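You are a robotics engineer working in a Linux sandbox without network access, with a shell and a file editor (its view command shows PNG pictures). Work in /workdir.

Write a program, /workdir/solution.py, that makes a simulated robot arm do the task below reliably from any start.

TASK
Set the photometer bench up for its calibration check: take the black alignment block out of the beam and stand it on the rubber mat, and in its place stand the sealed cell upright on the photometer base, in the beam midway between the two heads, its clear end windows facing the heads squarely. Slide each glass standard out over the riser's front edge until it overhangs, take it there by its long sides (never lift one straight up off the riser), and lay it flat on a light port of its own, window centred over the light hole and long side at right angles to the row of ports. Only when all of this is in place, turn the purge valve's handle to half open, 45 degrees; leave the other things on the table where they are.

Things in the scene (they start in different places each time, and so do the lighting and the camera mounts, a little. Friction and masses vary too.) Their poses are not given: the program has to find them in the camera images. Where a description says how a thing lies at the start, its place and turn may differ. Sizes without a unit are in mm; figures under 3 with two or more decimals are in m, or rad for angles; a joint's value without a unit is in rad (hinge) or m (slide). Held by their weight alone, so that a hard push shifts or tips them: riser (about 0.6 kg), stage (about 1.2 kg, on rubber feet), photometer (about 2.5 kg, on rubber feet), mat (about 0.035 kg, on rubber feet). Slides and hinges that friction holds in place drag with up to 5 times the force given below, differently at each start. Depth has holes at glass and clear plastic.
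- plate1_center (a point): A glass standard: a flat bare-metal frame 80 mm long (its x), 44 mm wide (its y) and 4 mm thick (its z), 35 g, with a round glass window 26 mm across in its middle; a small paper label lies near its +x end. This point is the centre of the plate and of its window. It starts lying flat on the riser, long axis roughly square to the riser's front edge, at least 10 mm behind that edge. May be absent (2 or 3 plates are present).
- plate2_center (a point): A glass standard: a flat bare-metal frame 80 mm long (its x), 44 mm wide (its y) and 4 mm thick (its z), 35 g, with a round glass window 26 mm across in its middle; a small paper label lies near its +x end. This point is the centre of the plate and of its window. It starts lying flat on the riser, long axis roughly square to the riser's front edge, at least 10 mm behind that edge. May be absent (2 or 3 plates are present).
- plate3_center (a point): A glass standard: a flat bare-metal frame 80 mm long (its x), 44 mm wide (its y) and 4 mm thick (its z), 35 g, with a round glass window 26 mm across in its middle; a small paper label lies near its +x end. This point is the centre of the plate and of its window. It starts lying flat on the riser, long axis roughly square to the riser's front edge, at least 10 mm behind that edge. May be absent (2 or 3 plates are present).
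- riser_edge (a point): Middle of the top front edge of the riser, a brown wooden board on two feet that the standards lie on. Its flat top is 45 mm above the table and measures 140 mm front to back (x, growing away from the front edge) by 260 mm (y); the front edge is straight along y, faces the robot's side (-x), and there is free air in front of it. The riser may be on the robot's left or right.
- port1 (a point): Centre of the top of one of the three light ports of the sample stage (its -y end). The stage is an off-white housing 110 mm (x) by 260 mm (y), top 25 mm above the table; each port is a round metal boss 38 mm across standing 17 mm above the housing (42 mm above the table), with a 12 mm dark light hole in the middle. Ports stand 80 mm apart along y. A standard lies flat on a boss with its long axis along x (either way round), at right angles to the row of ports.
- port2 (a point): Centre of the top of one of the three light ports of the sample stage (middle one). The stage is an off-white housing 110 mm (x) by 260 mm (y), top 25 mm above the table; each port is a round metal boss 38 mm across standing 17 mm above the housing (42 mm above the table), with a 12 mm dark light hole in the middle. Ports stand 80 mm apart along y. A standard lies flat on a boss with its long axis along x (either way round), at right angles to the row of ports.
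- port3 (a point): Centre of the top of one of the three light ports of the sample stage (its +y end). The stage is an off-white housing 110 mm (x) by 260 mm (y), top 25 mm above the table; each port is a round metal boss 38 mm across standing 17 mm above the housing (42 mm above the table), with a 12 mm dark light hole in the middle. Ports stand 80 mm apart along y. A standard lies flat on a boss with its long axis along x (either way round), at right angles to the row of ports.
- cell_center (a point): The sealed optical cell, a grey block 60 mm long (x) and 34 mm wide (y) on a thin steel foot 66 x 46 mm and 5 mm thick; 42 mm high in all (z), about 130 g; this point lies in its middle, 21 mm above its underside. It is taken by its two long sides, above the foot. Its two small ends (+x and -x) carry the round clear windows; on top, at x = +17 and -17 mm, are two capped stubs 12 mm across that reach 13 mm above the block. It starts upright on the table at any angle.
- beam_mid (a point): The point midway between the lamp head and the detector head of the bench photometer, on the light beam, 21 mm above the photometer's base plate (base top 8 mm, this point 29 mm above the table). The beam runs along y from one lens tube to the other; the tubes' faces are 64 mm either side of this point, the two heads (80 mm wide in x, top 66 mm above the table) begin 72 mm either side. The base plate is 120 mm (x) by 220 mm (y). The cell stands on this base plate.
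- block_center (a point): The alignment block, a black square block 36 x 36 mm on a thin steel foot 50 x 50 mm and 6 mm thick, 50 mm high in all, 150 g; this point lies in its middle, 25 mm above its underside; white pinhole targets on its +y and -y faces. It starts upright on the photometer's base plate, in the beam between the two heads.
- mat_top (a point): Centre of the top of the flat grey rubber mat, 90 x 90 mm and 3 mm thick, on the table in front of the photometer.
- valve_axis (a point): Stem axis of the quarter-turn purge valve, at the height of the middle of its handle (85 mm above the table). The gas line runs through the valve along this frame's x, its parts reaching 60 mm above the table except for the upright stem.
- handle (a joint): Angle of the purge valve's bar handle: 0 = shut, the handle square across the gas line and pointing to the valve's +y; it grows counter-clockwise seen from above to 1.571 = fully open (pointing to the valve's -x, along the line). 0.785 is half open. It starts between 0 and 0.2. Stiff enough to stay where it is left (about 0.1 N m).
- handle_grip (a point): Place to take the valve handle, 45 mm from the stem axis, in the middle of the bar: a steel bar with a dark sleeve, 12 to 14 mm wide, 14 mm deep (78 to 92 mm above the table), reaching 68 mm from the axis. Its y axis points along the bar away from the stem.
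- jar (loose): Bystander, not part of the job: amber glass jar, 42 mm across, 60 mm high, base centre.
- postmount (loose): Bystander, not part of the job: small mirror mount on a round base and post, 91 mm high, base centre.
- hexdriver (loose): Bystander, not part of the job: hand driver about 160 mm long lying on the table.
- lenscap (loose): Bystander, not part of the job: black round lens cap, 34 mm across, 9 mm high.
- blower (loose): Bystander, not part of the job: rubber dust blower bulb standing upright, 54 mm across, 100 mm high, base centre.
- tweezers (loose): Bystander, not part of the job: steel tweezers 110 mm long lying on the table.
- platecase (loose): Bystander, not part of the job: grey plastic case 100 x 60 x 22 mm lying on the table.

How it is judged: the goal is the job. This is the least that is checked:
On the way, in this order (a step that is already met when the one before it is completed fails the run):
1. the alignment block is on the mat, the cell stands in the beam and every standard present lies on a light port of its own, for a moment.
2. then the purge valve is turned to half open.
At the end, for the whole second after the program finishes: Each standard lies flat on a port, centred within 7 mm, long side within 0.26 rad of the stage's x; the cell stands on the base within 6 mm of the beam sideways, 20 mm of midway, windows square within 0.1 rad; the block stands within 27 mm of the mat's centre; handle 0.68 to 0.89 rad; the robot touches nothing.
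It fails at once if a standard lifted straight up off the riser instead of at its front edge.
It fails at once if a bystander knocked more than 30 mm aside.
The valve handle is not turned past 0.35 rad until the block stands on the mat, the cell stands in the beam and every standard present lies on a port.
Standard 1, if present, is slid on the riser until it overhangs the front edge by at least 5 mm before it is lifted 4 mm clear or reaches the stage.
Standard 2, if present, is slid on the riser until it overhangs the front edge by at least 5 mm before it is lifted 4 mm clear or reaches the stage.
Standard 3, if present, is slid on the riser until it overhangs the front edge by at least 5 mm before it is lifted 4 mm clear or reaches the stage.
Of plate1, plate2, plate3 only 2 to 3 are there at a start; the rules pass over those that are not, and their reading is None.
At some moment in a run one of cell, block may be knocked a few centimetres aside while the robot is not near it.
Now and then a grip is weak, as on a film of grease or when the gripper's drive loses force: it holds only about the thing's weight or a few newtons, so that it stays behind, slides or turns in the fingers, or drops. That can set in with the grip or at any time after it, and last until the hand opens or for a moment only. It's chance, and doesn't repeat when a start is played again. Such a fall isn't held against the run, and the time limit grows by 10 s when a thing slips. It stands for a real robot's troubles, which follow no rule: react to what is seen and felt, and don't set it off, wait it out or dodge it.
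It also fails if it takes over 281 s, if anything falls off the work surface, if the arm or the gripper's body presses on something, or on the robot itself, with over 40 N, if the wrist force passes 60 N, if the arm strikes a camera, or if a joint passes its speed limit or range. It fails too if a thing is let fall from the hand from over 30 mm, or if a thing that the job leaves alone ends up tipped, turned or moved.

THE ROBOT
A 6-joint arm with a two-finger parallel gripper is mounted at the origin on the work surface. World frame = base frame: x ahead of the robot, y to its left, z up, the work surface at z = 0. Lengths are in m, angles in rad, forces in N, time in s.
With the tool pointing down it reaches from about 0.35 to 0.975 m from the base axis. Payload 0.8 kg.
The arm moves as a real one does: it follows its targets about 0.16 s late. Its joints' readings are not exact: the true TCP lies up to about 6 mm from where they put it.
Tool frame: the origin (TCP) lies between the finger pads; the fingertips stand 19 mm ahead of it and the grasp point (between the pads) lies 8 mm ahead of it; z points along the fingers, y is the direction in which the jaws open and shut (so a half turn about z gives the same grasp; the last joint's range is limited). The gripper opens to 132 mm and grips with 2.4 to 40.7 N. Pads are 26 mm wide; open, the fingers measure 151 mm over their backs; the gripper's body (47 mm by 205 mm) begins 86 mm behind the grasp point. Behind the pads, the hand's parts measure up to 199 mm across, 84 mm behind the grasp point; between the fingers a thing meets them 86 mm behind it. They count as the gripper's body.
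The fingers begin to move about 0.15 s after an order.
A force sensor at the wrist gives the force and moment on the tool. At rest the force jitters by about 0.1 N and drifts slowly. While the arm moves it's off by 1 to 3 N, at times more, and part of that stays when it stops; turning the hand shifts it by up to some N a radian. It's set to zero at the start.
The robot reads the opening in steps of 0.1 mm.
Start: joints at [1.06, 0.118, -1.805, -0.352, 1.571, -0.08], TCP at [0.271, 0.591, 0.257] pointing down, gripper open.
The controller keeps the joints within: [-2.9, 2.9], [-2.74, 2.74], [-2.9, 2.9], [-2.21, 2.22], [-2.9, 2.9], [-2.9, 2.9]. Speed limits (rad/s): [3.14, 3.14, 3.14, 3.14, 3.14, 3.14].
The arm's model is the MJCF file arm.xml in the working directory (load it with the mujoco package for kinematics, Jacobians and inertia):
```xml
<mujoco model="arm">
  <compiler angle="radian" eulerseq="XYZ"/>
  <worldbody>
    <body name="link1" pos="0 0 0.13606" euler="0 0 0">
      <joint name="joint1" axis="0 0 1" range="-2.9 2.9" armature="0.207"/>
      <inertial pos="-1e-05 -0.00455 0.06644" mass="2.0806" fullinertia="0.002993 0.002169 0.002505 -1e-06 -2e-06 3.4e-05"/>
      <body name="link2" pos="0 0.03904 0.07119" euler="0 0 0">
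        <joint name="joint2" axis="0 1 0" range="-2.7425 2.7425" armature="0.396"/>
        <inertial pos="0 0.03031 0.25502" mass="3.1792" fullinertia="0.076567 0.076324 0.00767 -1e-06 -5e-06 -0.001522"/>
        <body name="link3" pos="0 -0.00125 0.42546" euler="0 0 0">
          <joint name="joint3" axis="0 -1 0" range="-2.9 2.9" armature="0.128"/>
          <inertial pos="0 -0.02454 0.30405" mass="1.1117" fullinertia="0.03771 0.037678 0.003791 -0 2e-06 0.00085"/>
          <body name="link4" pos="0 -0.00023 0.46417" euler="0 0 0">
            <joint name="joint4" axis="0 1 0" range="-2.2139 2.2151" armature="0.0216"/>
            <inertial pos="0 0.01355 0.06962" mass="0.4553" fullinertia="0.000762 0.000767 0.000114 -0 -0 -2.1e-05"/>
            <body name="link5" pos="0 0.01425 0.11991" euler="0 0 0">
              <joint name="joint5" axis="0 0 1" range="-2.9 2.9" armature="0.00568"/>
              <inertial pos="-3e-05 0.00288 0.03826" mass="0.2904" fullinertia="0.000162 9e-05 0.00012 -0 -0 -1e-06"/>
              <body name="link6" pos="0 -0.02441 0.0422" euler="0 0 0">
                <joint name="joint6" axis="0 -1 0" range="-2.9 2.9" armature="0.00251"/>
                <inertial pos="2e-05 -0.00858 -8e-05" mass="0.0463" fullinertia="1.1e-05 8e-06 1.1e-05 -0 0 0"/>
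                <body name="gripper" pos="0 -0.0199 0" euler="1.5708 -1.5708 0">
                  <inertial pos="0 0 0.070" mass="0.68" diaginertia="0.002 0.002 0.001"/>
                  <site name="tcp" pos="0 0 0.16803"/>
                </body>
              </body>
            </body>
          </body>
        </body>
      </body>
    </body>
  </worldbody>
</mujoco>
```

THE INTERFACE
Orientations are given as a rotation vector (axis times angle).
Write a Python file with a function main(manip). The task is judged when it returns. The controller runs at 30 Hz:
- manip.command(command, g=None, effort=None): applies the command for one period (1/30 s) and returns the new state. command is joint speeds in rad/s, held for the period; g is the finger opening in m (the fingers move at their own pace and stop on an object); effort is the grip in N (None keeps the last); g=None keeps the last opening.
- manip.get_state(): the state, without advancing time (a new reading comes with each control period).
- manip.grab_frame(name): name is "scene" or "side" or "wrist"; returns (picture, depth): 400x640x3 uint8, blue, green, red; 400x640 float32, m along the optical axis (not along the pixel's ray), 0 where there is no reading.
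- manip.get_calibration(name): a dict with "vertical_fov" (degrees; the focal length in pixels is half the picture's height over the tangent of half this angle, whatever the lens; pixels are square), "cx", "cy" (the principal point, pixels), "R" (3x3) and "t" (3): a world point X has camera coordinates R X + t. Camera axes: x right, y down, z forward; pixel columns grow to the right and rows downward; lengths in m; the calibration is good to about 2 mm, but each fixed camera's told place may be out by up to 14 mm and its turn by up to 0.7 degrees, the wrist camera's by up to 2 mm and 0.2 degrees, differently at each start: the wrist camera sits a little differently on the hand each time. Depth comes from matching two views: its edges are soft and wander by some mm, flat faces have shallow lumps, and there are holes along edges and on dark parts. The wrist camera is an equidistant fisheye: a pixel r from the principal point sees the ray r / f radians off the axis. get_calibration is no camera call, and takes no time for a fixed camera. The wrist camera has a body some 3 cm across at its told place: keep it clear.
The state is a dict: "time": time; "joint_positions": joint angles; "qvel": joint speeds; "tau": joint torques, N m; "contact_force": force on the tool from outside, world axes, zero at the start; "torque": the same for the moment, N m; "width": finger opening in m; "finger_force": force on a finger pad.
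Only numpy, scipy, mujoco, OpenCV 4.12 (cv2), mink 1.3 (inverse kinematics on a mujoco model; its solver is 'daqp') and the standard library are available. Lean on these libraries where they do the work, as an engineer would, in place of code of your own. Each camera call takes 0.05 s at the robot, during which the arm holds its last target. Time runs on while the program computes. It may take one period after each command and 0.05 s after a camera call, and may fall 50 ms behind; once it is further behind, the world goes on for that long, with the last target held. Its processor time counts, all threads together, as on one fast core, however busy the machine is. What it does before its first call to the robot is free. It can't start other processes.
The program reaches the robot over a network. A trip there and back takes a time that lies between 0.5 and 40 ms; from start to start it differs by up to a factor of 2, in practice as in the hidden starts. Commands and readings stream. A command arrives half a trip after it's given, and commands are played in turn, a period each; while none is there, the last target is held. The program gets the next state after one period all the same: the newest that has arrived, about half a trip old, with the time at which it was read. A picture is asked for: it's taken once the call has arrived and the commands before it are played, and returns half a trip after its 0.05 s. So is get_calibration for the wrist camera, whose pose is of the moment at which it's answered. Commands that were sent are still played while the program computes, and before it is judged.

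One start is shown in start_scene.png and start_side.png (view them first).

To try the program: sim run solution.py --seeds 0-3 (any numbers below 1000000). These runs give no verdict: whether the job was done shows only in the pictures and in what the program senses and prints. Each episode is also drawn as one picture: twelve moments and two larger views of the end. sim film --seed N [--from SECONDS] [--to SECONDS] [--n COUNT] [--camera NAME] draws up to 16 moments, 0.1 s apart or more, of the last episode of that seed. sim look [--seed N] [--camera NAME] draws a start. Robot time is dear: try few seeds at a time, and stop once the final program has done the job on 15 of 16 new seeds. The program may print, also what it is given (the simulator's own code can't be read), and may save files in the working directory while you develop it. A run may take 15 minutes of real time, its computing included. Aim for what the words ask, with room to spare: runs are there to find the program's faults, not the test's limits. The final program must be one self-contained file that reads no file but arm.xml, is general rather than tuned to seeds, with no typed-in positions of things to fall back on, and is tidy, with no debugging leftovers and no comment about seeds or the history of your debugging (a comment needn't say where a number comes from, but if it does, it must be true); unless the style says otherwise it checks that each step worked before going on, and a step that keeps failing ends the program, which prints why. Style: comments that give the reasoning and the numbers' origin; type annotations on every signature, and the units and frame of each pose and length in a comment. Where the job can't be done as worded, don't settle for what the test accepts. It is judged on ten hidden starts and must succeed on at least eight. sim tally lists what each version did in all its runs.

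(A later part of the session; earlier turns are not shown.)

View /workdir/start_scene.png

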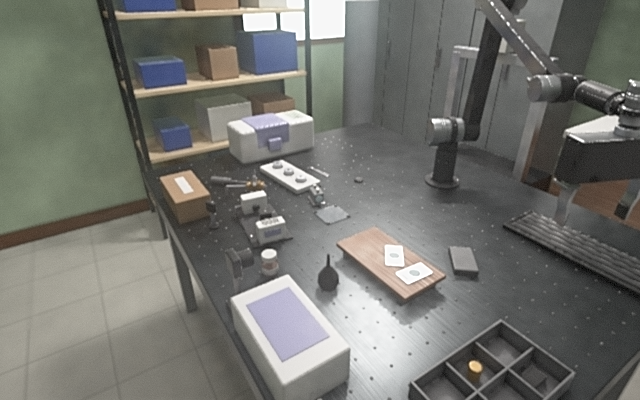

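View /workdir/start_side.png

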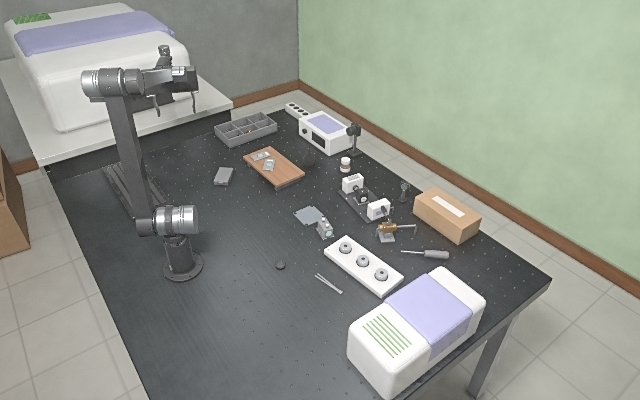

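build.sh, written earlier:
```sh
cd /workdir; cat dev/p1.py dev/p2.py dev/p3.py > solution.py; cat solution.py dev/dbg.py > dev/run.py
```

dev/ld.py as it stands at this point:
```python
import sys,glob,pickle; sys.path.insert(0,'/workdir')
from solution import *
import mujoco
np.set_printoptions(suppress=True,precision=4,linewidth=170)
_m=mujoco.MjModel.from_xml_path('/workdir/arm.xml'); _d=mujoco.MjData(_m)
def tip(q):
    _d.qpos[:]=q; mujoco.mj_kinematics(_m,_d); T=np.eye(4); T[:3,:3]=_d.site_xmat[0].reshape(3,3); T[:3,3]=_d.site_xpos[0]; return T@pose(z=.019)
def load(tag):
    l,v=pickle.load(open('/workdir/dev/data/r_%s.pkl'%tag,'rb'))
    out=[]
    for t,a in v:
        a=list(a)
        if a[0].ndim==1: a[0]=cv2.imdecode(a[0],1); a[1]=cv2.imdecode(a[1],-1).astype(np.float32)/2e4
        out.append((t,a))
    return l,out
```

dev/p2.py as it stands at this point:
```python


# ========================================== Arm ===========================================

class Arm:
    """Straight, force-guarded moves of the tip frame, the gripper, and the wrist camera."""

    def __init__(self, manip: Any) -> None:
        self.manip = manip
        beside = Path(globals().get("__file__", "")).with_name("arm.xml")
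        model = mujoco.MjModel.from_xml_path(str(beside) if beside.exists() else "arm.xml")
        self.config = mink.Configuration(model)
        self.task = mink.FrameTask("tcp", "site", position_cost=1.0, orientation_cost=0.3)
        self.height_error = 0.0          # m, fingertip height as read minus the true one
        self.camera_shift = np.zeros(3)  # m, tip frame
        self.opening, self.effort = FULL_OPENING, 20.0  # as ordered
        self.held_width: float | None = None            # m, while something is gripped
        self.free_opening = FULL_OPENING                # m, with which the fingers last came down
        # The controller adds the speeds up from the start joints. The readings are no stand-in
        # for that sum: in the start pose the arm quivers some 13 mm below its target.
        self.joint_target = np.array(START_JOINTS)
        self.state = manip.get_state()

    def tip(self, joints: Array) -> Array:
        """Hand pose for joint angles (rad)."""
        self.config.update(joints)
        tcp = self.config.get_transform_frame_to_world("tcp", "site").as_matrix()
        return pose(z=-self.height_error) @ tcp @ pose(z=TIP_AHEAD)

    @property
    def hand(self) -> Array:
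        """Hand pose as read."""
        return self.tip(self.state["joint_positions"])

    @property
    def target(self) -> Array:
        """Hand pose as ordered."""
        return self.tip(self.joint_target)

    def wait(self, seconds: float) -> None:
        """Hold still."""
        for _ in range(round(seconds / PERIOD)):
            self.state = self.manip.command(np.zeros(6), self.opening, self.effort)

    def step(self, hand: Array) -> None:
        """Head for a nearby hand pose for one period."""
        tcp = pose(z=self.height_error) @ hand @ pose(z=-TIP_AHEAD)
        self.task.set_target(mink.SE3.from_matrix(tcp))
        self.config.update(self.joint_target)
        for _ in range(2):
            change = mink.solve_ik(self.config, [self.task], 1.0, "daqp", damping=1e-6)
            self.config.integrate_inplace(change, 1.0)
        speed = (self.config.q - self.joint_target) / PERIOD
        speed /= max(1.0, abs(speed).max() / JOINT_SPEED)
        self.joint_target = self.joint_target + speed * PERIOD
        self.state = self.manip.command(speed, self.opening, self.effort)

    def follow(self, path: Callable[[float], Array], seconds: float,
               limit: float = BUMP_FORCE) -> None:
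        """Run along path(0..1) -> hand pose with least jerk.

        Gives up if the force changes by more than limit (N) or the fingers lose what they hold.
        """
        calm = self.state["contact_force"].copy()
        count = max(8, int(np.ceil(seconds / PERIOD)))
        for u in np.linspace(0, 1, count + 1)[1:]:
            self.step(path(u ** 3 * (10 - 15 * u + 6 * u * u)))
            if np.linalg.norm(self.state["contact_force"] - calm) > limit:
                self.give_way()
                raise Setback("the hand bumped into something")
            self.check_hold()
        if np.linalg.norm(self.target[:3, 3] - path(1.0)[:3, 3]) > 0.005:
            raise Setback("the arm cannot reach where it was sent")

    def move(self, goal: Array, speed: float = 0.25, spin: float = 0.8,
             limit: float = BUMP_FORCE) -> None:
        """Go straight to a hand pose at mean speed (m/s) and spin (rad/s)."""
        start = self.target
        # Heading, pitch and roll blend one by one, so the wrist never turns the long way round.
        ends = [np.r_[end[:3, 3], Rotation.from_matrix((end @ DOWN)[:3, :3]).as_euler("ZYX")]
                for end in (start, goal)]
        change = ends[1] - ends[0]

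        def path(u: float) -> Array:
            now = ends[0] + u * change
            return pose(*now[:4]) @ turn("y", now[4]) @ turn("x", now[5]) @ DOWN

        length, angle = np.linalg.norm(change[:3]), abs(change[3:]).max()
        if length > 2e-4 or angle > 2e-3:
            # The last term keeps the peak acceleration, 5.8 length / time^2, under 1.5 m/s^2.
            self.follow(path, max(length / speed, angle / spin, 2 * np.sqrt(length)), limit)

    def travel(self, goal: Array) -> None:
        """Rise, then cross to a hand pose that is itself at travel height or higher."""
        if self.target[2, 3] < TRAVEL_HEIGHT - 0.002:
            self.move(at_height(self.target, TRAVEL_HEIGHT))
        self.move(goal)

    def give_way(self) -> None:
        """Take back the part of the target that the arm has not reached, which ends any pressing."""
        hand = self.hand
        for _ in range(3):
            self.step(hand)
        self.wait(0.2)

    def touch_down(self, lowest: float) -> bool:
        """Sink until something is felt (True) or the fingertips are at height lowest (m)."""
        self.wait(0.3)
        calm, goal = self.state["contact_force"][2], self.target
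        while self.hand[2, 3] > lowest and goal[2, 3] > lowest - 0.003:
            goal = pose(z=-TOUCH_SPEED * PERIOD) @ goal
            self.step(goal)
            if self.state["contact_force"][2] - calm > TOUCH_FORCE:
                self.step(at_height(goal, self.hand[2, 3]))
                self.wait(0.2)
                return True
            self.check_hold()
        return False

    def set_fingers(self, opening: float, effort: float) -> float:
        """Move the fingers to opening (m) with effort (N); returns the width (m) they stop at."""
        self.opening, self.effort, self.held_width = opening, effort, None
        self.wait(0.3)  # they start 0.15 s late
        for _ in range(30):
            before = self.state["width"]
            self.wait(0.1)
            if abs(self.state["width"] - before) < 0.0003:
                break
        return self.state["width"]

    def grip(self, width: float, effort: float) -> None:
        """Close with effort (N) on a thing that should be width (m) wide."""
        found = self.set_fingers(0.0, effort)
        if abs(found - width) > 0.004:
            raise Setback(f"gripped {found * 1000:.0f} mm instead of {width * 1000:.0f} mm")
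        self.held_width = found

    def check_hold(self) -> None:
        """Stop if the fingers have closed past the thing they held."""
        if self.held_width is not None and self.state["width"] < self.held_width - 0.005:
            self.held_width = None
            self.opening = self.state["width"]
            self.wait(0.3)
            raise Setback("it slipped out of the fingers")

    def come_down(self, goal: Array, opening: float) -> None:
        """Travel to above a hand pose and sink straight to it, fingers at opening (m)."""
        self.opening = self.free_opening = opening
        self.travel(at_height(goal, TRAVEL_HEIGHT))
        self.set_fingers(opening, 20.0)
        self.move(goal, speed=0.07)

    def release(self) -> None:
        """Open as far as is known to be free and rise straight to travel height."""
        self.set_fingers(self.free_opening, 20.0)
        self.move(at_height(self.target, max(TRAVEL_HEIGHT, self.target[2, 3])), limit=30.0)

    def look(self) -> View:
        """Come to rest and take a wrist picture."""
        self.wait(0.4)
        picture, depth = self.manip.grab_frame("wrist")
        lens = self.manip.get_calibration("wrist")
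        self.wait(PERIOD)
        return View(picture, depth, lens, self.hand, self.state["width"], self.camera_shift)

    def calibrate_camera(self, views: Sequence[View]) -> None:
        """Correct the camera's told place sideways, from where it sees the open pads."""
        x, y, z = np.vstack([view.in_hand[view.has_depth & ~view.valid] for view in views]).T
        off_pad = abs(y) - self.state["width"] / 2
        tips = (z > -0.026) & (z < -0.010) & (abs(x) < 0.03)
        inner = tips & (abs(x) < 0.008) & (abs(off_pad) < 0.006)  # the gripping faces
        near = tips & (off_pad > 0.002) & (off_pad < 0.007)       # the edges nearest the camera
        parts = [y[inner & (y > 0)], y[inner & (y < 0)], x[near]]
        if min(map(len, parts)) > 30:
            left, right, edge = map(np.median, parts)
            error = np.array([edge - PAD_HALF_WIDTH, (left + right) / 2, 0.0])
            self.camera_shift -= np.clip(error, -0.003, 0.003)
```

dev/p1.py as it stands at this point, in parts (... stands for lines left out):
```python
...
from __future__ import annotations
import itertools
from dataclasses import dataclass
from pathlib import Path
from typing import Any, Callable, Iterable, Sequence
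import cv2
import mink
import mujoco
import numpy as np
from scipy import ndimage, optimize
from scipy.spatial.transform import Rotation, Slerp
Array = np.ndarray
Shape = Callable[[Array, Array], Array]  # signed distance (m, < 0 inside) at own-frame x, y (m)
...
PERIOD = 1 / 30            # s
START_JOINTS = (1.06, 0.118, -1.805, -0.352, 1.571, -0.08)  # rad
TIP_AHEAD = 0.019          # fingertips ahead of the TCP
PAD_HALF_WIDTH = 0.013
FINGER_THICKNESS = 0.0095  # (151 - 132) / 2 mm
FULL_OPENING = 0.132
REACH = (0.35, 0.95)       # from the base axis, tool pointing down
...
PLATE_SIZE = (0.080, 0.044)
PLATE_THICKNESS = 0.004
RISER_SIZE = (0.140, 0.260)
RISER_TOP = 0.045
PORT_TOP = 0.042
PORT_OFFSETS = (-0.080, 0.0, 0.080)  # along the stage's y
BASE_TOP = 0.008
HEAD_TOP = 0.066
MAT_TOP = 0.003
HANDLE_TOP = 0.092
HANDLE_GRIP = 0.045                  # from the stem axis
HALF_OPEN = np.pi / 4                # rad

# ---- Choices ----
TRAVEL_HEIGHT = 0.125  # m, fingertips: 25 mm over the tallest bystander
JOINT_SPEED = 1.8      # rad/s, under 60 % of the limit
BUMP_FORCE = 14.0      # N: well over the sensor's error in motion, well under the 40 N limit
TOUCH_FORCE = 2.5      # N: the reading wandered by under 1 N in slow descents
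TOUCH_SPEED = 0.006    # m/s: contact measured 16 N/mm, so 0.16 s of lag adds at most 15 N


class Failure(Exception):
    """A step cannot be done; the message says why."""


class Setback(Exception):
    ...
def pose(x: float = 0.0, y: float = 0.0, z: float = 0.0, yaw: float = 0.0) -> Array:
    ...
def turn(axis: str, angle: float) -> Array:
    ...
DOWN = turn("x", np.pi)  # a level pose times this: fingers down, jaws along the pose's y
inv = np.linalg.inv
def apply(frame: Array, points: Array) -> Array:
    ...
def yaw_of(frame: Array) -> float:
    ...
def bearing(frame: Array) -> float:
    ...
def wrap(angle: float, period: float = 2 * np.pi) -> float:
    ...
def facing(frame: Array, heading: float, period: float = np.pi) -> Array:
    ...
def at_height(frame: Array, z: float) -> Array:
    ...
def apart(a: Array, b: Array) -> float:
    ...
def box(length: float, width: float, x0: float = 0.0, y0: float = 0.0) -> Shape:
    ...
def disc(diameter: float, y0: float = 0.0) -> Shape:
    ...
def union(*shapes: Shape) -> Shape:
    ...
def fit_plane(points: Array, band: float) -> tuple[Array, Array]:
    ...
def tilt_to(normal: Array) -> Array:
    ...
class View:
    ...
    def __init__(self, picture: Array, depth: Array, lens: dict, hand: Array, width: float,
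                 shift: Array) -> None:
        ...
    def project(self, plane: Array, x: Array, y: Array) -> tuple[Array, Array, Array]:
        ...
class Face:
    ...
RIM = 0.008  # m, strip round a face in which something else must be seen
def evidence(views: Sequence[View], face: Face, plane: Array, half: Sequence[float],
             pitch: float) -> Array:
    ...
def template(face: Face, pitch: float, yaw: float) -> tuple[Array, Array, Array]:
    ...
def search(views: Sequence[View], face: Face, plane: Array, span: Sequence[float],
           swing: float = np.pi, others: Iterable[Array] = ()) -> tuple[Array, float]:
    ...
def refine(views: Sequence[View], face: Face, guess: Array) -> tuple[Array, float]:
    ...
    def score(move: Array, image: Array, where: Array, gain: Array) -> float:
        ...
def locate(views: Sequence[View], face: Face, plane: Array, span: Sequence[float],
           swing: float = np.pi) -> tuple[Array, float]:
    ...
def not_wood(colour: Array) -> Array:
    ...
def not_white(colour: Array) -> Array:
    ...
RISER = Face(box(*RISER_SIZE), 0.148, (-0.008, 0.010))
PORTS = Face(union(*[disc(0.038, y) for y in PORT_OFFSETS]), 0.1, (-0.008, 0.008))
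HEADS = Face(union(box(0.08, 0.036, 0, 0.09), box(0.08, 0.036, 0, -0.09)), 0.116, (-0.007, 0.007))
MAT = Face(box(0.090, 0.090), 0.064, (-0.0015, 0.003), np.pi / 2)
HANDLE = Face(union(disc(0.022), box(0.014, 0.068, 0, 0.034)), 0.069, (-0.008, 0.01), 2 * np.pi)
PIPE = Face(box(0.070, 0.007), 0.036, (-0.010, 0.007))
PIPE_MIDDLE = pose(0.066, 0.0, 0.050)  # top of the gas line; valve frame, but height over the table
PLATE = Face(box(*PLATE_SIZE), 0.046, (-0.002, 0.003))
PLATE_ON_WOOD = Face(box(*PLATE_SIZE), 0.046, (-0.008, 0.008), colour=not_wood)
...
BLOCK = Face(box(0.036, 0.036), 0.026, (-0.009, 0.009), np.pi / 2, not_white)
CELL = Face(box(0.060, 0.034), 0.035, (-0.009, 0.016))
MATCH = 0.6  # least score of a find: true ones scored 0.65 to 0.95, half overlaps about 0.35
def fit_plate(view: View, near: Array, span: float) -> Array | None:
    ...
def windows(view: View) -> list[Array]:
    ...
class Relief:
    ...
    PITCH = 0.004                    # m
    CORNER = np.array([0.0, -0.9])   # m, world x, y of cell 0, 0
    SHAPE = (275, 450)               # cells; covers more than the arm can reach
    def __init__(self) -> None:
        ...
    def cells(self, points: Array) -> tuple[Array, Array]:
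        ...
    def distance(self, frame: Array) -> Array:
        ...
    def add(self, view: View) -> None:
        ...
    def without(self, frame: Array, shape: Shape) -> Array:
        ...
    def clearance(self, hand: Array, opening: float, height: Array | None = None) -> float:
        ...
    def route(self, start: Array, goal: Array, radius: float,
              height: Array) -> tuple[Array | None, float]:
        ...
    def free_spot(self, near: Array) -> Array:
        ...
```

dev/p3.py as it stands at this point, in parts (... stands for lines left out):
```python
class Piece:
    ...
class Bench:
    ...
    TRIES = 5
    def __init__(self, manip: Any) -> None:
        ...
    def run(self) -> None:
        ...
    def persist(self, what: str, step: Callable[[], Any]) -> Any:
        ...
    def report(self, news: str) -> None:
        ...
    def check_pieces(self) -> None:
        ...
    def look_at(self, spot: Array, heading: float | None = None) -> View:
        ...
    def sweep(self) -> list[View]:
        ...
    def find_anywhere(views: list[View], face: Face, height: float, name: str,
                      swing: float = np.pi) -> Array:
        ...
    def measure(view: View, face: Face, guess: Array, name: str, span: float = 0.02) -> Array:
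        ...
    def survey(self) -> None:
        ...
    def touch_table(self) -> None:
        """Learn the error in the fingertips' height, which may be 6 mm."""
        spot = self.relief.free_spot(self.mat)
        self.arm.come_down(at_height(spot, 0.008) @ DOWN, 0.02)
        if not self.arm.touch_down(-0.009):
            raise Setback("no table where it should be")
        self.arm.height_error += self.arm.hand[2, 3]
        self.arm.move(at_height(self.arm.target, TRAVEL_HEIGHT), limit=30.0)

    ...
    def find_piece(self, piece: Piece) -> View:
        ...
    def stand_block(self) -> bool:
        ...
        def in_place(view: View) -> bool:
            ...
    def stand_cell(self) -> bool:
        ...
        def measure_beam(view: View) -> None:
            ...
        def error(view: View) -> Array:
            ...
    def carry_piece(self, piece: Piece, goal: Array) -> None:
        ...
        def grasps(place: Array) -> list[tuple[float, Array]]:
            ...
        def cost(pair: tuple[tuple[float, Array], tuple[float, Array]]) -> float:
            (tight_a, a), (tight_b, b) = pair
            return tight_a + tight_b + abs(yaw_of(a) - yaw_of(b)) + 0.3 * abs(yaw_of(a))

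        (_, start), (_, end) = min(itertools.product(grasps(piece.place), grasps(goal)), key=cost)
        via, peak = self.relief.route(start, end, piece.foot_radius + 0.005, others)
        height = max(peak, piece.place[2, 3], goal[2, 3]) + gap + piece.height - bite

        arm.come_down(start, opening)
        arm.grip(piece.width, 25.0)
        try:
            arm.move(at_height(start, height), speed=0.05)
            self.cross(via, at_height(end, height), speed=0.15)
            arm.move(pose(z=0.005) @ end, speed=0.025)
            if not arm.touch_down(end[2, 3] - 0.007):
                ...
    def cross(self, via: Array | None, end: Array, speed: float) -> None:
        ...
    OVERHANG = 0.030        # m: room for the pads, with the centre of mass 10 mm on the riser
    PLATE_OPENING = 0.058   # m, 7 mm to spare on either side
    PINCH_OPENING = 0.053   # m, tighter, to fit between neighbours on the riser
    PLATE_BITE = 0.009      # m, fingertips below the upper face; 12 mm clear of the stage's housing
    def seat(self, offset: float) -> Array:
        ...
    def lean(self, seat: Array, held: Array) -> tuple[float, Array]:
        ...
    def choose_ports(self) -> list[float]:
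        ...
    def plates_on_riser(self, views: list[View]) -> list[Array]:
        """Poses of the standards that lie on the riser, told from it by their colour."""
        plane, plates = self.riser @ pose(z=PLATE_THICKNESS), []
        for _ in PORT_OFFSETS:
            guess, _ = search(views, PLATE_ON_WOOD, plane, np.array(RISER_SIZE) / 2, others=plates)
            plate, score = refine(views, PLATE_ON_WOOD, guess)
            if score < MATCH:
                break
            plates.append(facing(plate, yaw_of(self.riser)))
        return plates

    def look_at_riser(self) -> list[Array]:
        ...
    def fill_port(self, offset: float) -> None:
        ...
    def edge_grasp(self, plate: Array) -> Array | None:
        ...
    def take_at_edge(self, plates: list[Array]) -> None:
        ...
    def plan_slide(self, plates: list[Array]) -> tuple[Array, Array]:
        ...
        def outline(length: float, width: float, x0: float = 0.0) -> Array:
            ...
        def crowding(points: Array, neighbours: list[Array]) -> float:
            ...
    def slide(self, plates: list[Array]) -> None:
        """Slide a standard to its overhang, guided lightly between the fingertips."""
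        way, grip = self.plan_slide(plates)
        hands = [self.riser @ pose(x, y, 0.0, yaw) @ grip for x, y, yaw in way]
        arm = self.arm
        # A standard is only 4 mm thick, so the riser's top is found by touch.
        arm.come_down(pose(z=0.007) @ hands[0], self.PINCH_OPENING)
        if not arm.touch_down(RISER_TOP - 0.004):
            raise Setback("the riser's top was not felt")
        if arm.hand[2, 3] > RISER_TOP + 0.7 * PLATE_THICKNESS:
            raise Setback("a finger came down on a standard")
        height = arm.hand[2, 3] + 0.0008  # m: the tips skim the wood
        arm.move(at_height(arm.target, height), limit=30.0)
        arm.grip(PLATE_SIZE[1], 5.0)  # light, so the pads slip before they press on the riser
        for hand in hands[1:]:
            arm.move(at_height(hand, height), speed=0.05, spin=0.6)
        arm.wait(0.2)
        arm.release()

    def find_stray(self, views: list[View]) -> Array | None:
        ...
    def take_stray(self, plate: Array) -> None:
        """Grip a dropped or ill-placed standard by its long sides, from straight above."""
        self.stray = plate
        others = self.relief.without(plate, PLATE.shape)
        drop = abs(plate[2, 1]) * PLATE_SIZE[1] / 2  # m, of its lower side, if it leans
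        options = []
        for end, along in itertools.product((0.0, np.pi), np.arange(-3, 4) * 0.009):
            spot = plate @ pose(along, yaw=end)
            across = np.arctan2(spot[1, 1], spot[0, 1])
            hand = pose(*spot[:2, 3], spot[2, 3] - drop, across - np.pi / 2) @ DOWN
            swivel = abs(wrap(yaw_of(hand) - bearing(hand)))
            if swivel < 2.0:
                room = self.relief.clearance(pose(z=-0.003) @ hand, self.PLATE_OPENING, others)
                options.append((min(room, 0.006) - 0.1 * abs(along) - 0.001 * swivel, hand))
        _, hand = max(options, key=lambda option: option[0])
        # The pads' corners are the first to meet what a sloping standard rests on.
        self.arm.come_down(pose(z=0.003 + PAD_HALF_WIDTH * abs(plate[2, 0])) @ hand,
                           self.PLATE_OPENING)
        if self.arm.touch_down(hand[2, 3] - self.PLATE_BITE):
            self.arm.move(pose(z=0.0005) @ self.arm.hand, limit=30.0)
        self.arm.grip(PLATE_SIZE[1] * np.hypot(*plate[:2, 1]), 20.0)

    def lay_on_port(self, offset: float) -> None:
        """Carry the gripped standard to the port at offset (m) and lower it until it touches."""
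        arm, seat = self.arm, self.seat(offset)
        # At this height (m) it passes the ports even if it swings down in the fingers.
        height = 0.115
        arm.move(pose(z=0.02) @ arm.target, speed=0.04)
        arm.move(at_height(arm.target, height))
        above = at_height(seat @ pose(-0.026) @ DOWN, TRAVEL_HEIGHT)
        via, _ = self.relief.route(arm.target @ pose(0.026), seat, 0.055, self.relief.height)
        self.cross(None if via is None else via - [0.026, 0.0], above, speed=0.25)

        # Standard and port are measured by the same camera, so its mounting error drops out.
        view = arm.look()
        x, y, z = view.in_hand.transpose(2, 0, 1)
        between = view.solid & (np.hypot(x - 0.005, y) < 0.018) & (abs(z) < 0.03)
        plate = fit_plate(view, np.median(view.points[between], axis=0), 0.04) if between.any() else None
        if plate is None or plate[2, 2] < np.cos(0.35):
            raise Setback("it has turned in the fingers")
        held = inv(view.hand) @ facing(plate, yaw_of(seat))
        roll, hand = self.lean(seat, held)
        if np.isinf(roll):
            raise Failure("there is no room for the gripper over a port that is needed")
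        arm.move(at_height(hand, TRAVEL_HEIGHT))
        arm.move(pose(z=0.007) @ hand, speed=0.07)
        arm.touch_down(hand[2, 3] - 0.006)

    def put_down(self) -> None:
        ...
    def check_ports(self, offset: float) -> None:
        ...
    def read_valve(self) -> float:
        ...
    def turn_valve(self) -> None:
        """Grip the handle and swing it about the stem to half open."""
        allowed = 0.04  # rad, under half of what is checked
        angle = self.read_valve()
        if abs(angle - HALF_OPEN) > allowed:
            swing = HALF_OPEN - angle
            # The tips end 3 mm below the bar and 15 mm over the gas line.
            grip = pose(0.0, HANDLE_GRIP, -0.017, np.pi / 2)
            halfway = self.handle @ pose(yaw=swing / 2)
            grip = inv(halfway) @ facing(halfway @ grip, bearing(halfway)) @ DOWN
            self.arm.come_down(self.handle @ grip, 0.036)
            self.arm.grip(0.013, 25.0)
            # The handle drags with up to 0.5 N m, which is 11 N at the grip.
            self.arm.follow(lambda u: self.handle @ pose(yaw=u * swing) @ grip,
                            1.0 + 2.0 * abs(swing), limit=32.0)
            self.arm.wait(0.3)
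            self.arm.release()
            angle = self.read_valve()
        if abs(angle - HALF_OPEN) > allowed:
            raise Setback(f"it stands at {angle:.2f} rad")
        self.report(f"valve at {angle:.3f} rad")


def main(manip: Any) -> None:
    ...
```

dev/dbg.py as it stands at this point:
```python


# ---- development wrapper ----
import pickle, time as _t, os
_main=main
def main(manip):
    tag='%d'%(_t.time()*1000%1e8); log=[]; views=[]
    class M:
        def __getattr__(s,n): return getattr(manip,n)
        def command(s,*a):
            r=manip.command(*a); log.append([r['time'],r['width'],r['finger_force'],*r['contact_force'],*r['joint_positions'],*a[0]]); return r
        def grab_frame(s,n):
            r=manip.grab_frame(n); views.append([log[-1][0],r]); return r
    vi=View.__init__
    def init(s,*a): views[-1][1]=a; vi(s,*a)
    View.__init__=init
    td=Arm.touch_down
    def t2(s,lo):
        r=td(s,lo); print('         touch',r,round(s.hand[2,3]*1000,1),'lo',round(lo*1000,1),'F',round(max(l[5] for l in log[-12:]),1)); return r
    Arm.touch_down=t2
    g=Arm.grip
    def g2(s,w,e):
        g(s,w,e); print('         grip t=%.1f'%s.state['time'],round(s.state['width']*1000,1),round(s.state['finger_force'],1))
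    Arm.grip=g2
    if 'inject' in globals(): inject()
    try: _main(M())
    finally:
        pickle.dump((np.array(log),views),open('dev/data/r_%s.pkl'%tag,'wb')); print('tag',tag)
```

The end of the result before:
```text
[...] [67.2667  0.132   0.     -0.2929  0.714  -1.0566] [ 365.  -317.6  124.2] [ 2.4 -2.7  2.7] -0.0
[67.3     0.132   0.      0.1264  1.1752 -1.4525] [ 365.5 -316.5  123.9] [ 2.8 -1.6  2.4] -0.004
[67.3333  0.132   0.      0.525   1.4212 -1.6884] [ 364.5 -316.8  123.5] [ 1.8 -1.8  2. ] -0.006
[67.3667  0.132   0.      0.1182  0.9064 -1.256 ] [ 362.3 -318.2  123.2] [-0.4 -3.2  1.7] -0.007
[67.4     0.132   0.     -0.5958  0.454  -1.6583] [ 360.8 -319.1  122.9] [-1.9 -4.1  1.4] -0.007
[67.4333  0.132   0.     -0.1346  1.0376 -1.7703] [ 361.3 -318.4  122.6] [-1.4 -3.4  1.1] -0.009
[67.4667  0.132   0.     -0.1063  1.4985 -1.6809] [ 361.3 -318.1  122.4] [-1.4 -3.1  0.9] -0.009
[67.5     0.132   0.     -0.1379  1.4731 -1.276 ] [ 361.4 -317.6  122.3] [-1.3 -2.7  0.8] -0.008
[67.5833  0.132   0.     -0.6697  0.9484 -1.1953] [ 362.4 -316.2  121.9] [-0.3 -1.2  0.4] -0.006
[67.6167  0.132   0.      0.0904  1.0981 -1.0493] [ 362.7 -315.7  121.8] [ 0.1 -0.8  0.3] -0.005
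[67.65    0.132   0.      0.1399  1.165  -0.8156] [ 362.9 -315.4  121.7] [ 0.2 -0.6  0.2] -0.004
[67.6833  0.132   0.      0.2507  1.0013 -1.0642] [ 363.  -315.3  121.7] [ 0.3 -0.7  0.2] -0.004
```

```bash
cd /workdir; rm dev/data/r_16117448.pkl dev/data/r_16117997.pkl; cat > dev/ed.py <<'E'
def ed(f,*pairs):
    s=open('/workdir/dev/'+f).read()
    for a,b in zip(pairs[::2],pairs[1::2]):
        assert s.count(a)==1,(s.count(a),a); s=s.replace(a,b)
    open('/workdir/dev/'+f,'w').write(s)
E
cd dev; python3 - <<'E'
from ed import ed
ed('p2.py','''    def step(self, hand''','''    def settle(self) -> None:
        """Hold still until the hand is at rest; it rings and creeps for a while after a move."""
        self.wait(0.1)
        trail = []
        for _ in range(45):
            self.wait(PERIOD)
            trail.append(self.hand[:3, 3])
            if len(trail) >= 7 and np.ptp(trail[-7:], axis=0).max() < 0.0003:
                break

    def step(self, hand''',
'''    def touch_down(self, lowest: float) -> bool:
        """Sink until something is felt (True) or the fingertips are at height lowest (m)."""
        self.wait(0.3)
        calm, goal = self.state["contact_force"][2], self.target
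''','''    def touch_down(self, lowest: float, force: float = TOUCH_FORCE) -> float | None:
        """Sink until force (N) is felt or the fingertips are at height lowest (m).

        Returns their height (m) at the touch, if there was one, and eases off by 0.5 mm.
        """
        self.settle()
        goal, readings = self.target, []
        for _ in range(4):
            self.wait(PERIOD)
            readings.append(self.state["contact_force"][2])
        calm = np.mean(readings)
''',
'''            if self.state["contact_force"][2] - calm > TOUCH_FORCE:
                self.step(at_height(goal, self.hand[2, 3]))
                self.wait(0.2)
                return True
            self.check_hold()
        return False
''','''            if self.state["contact_force"][2] - calm > force:
                height = float(self.hand[2, 3])
                self.step(at_height(goal, height + 0.0005))
                self.settle()
                return height
            self.check_hold()
        return None
''',
'''        self.wait(0.4)
        picture''','''        self.settle()
        picture''',
'''        return View(picture, depth, lens, self.hand, self''','''        hand = pose(z=self.height_error) @ self.hand  # uncorrected, as the camera's told pose is
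        return View(picture, depth, lens, hand, self''',
'''        self.move(at_height(self.target, max(TRAVEL_HEIGHT, self.target[2, 3])), limit=30.0)
''','''        clear = at_height(self.target, max(TRAVEL_HEIGHT, self.target[2, 3]))
        self.move(clear, CAREFUL_SPEED, limit=30.0)
''',
'self.move(goal, speed=0.07)','self.move(goal, CAREFUL_SPEED)')
ed('p1.py','''BUMP_FORCE =''','''CAREFUL_SPEED = 0.07   # m/s, up and down beside things: at speed the hand strays by up to 7 mm
BUMP_FORCE =''','''TOUCH_SPEED =''','''LANDING_FORCE = 1.5    # N: for setting things down, where pressing would skid them
TOUCH_SPEED =''')
ed('p3.py','''            guess, _ = search(views, PLATE_ON_WOOD, plane, np.array(RISER_SIZE) / 2, others=plates)
            plate, score = refine(views, PLATE_ON_WOOD, guess)
            if score < MATCH:
                break
            plates.append(facing(plate, yaw_of(self.riser)))
''','''            span = np.array(RISER_SIZE) / 2
            guess, score = search(views, PLATE_ON_WOOD, plane, span, others=plates)
            if score < MATCH:
                break
            plates.append(facing(refine(views, PLATE_ON_WOOD, guess)[0], yaw_of(self.riser)))
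''',
'''        if not self.arm.touch_down(-0.009):
            raise Setback("no table where it should be")
        self.arm.height_error += self.arm.hand[2, 3]
''','''        height = self.arm.touch_down(-0.009)
        if height is None:
            raise Setback("no table where it should be")
        self.arm.height_error += height
''',
"if not arm.touch_down(end[2, 3] - 0.007):","if arm.touch_down(end[2, 3] - 0.007, LANDING_FORCE) is None:",
'''        if not arm.touch_down(RISER_TOP - 0.004):
            raise Setback("the riser's top was not felt")
        if arm.hand[2, 3] > RISER_TOP + 0.7 * PLATE_THICKNESS:
            raise Setback("a finger came down on a standard")
        height = arm.hand[2, 3] + 0.0008  # m: the tips skim the wood
        arm.move(at_height(arm.target, height), limit=30.0)
        arm.grip(PLATE_SIZE[1], 5.0)  # light, so the pads slip before they press on the riser
        for hand in hands[1:]:
            arm.move(at_height(hand, height), speed=0.05, spin=0.6)
        arm.wait(0.2)
''','''        wood = arm.touch_down(RISER_TOP - 0.004)
        if wood is None:
            raise Setback("the riser's top was not felt")
        if wood > RISER_TOP + 0.7 * PLATE_THICKNESS:
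            raise Setback("a finger came down on a standard")
        # The joints stick on so small a move, so the tips lift clear before they return to skim.
        for rise in (0.003, 0.0007):
            arm.move(at_height(hands[0], wood + rise), limit=30.0)
        arm.settle()
        arm.grip(PLATE_SIZE[1], 5.0)  # light, so the pads slip before they press on the riser
        for hand in hands[1:]:
            arm.move(at_height(hand, wood + 0.0005), speed=0.05, spin=0.6)
        arm.settle()
''',
'''        if self.arm.touch_down(hand[2, 3] - self.PLATE_BITE):
            self.arm.move(pose(z=0.0005) @ self.arm.hand, limit=30.0)
''','''        self.arm.touch_down(hand[2, 3] - self.PLATE_BITE)
''',
'''        held = inv(view.hand) @ facing(plate, yaw_of(seat))
''','''        held = inv(view.hand @ DOWN) @ facing(plate, yaw_of(seat))
        # The jaws centre and square it better than the camera can tell.
        held = DOWN @ pose(held[0, 3], 0.0, held[2, 3]) @ tilt_to(held[:3, 2])
''',
'''        arm.move(pose(z=0.007) @ hand, speed=0.07)
        arm.touch_down(hand[2, 3] - 0.006)
''','''        arm.move(pose(z=0.006) @ hand, CAREFUL_SPEED)
        arm.touch_down(hand[2, 3] - 0.006, LANDING_FORCE)
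''',
'''            self.arm.wait(0.3)
            self.arm.release()
''','''            self.arm.settle()
            # The arm yields a little to the drag; make that up.
            x, y = (inv(self.handle) @ self.arm.hand)[:2, 3]
            short = swing - np.arctan2(-x, y)
            self.arm.follow(lambda u: self.handle @ pose(yaw=swing + u * short) @ grip,
                            0.5, limit=20.0)
            self.arm.settle()
            self.arm.release()
''')
ed('dbg.py',"def init(s,*a): views[-1][1]=a; vi(s,*a)","def init(s,*a): views[-1][1]=a; vi(s,*a)",
'''    def t2(s,lo):
        r=td(s,lo); print('         touch',r,round(s.hand[2,3]*1000,1),'lo',round(lo*1000,1),'F',round(max(l[5] for l in log[-12:]),1)); return r
''','''    def t2(s,lo,*a):
        r=td(s,lo,*a); V and print('         touch',r and round(r*1000,1),round(s.hand[2,3]*1000,1),'lo',round(lo*1000,1)); return r
''',"g(s,w,e); print(","g(s,w,e); V and print(","_main=main","_main=main; V=int(open('dev/verbose').read())",
"        pickle.dump(","        views=[(t,(cv2.imencode('.jpg',a[0],[1,97])[1].ravel(),cv2.imencode('.png',np.clip(a[1]*2e4,0,65535).astype(np.uint16))[1].ravel(),*a[2:])) for t,a in views]\n        pickle.dump(")
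E
cd ..; echo 1 > dev/verbose; sh dev/build.sh; sim run dev/run.py --seeds 6-8,10
```

```text
seed 6: ran (131.95 s, 1.48 s of it while the program computed)
  peaks (forces smoothed over 0.04 s; joint_speed as a share of its limit): {'wrist_N': 16.59, 'joint_speed': 0.53}
  printed:
       8.1 s  found everything, with 2 standards
             touch -3.6 -3.6 lo -9.0
             grip t=23.2 35.9 24.9
             touch 36.4 36.4 lo 28.0
      30.9 s  block on the mat, 0.7 mm off centre
             grip t=40.2 33.9 25.0
             touch 32.3 32.3 lo 25.0
      49.9 s  cell in the beam, off by 1.3 mm across, 0.6 mm along, -0.011 rad
             touch 45.1 45.1 lo 41.0
             grip t=61.9 43.8 5.0
             grip t=69.4 43.7 20.0
             touch 37.6 37.5 lo 29.4
      80.5 s  standard 1 on its port, off by 1.2 mm, -0.006 rad
             touch 45.1 45.1 lo 41.0
             grip t=91.0 43.8 5.0
             grip t=99.2 43.7 20.0
             touch 37.8 37.8 lo 29.6
     110.3 s  standard 2 on its port, off by 2.4 mm, -0.014 rad
             grip t=120.2 12.1 24.9
     126.7 s  valve at 0.784 rad
     130.5 s  done
    tag 16740077
seed 7: ran (135.62 s, 1.62 s of it while the program computed)
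  peaks (forces smoothed over 0.04 s; joint_speed as a share of its limit): {'wrist_N': 11.02, 'joint_speed': 0.58}
  printed:
       8.1 s  found everything, with 2 standards
             touch -3.4 -3.4 lo -9.0
             grip t=23.0 35.9 25.0
             touch 36.5 36.5 lo 28.0
      30.8 s  block on the mat, 0.8 mm off centre
             grip t=38.9 33.9 25.0
             touch 32.8 32.8 lo 25.0
      49.0 s  cell in the beam, off by 1.2 mm across, 1.2 mm along, 0.007 rad
             touch 44.8 44.8 lo 41.0
             grip t=61.9 43.8 5.0
             grip t=69.9 43.7 20.0
             touch 37.9 37.9 lo 31.2
      81.4 s  standard 1 on its port, off by 0.6 mm, 0.025 rad
             touch 45.0 45.1 lo 41.0
             grip t=92.0 43.7 5.0
             grip t=100.4 43.7 20.0
             touch 37.7 37.6 lo 31.0
     111.6 s  standard 2 on its port, off by 0.3 mm, 0.010 rad
             grip t=122.2 11.9 25.0
     130.5 s  valve at 0.779 rad
     134.1 s  done
    tag 16740064
seed 8: ran (163.74 s, 1.99 s of it while the program computed)
  peaks (forces smoothed over 0.04 s; joint_speed as a share of its limit): {'wrist_N': 15.82, 'joint_speed': 0.61}
  printed:
       8.1 s  found everything, with 3 standards
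             touch -3.1 -3.1 lo -9.0
             grip t=25.3 35.9 25.0
             touch 36.2 36.2 lo 28.0
      37.8 s  block on the mat, 1.7 mm off centre
             grip t=44.1 33.9 25.0
             touch 32.7 32.7 lo 25.0
      53.8 s  cell in the beam, off by 1.1 mm across, -1.5 mm along, -0.012 rad
             touch 44.2 44.3 lo 41.0
             grip t=65.7 43.9 5.0
             grip t=72.6 43.7 20.0
             touch 43.7 43.6 lo 37.4
      84.4 s  standard 1 on its port, off by 1.5 mm, 0.005 rad
             touch 44.3 44.3 lo 41.0
             grip t=94.0 43.9 5.0
             grip t=101.9 43.7 20.0
             touch 37.8 37.8 lo 31.1
     113.0 s  standard 2 on its port, off by 1.2 mm, -0.002 rad
             touch 44.1 44.1 lo 41.0
             grip t=122.9 43.9 6.0
             grip t=130.9 43.7 20.0
             touch 38.3 38.2 lo 31.4
     142.2 s  standard 3 on its port, off by 2.9 mm, -0.011 rad
             grip t=152.0 12.0 25.0
     158.7 s  valve at 0.792 rad
     162.2 s  done
    tag 16740171
seed 10: ran (168.1 s, 1.82 s of it while the program computed)
  peaks (forces smoothed over 0.04 s; joint_speed as a share of its limit): {'wrist_N': 16.62, 'joint_speed': 0.55}
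  printed:
       8.1 s  found everything, with 3 standards
             touch -3.9 -3.9 lo -9.0
             grip t=24.4 36.0 24.8
      25.3 s  could not stand the block on the mat: it slipped out of the fingers
             grip t=33.2 35.9 24.9
             touch 36.4 36.4 lo 28.0
      40.8 s  block on the mat, 0.9 mm off centre
             grip t=49.7 33.9 25.0
             touch 35.2 35.1 lo 25.0
      58.7 s  cell in the beam, off by 2.3 mm across, 0.2 mm along, 0.014 rad
             touch 45.3 45.4 lo 41.0
             grip t=70.9 43.9 5.0
             grip t=78.8 43.7 20.0
             touch 39.6 39.5 lo 34.2
      90.7 s  standard 1 on its port, off by 1.7 mm, -0.003 rad
             touch 45.4 45.4 lo 41.0
             grip t=99.9 43.8 5.0
             grip t=107.5 43.8 19.9
             touch 37.8 37.8 lo 32.1
     119.0 s  standard 2 on its port, off by 1.4 mm, -0.022 rad
             touch 45.4 45.4 lo 41.0
             grip t=128.0 43.7 5.0
             grip t=135.0 43.7 19.9
             touch 37.7 37.7 lo 31.9
     145.7 s  standard 3 on its port, off by 2.3 mm, -0.024 rad
             grip t=156.0 12.1 24.9
     162.7 s  valve at 0.770 rad
     166.6 s  done
    tag 16740076
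seed 6 drawn, picture: /workdir/pics/film_28_6.png
seed 7 drawn, picture: /workdir/pics/film_28_7.png
seed 8 drawn, picture: /workdir/pics/film_28_8.png
seed 10 drawn, picture: /workdir/pics/film_28_10.png
4 run
```

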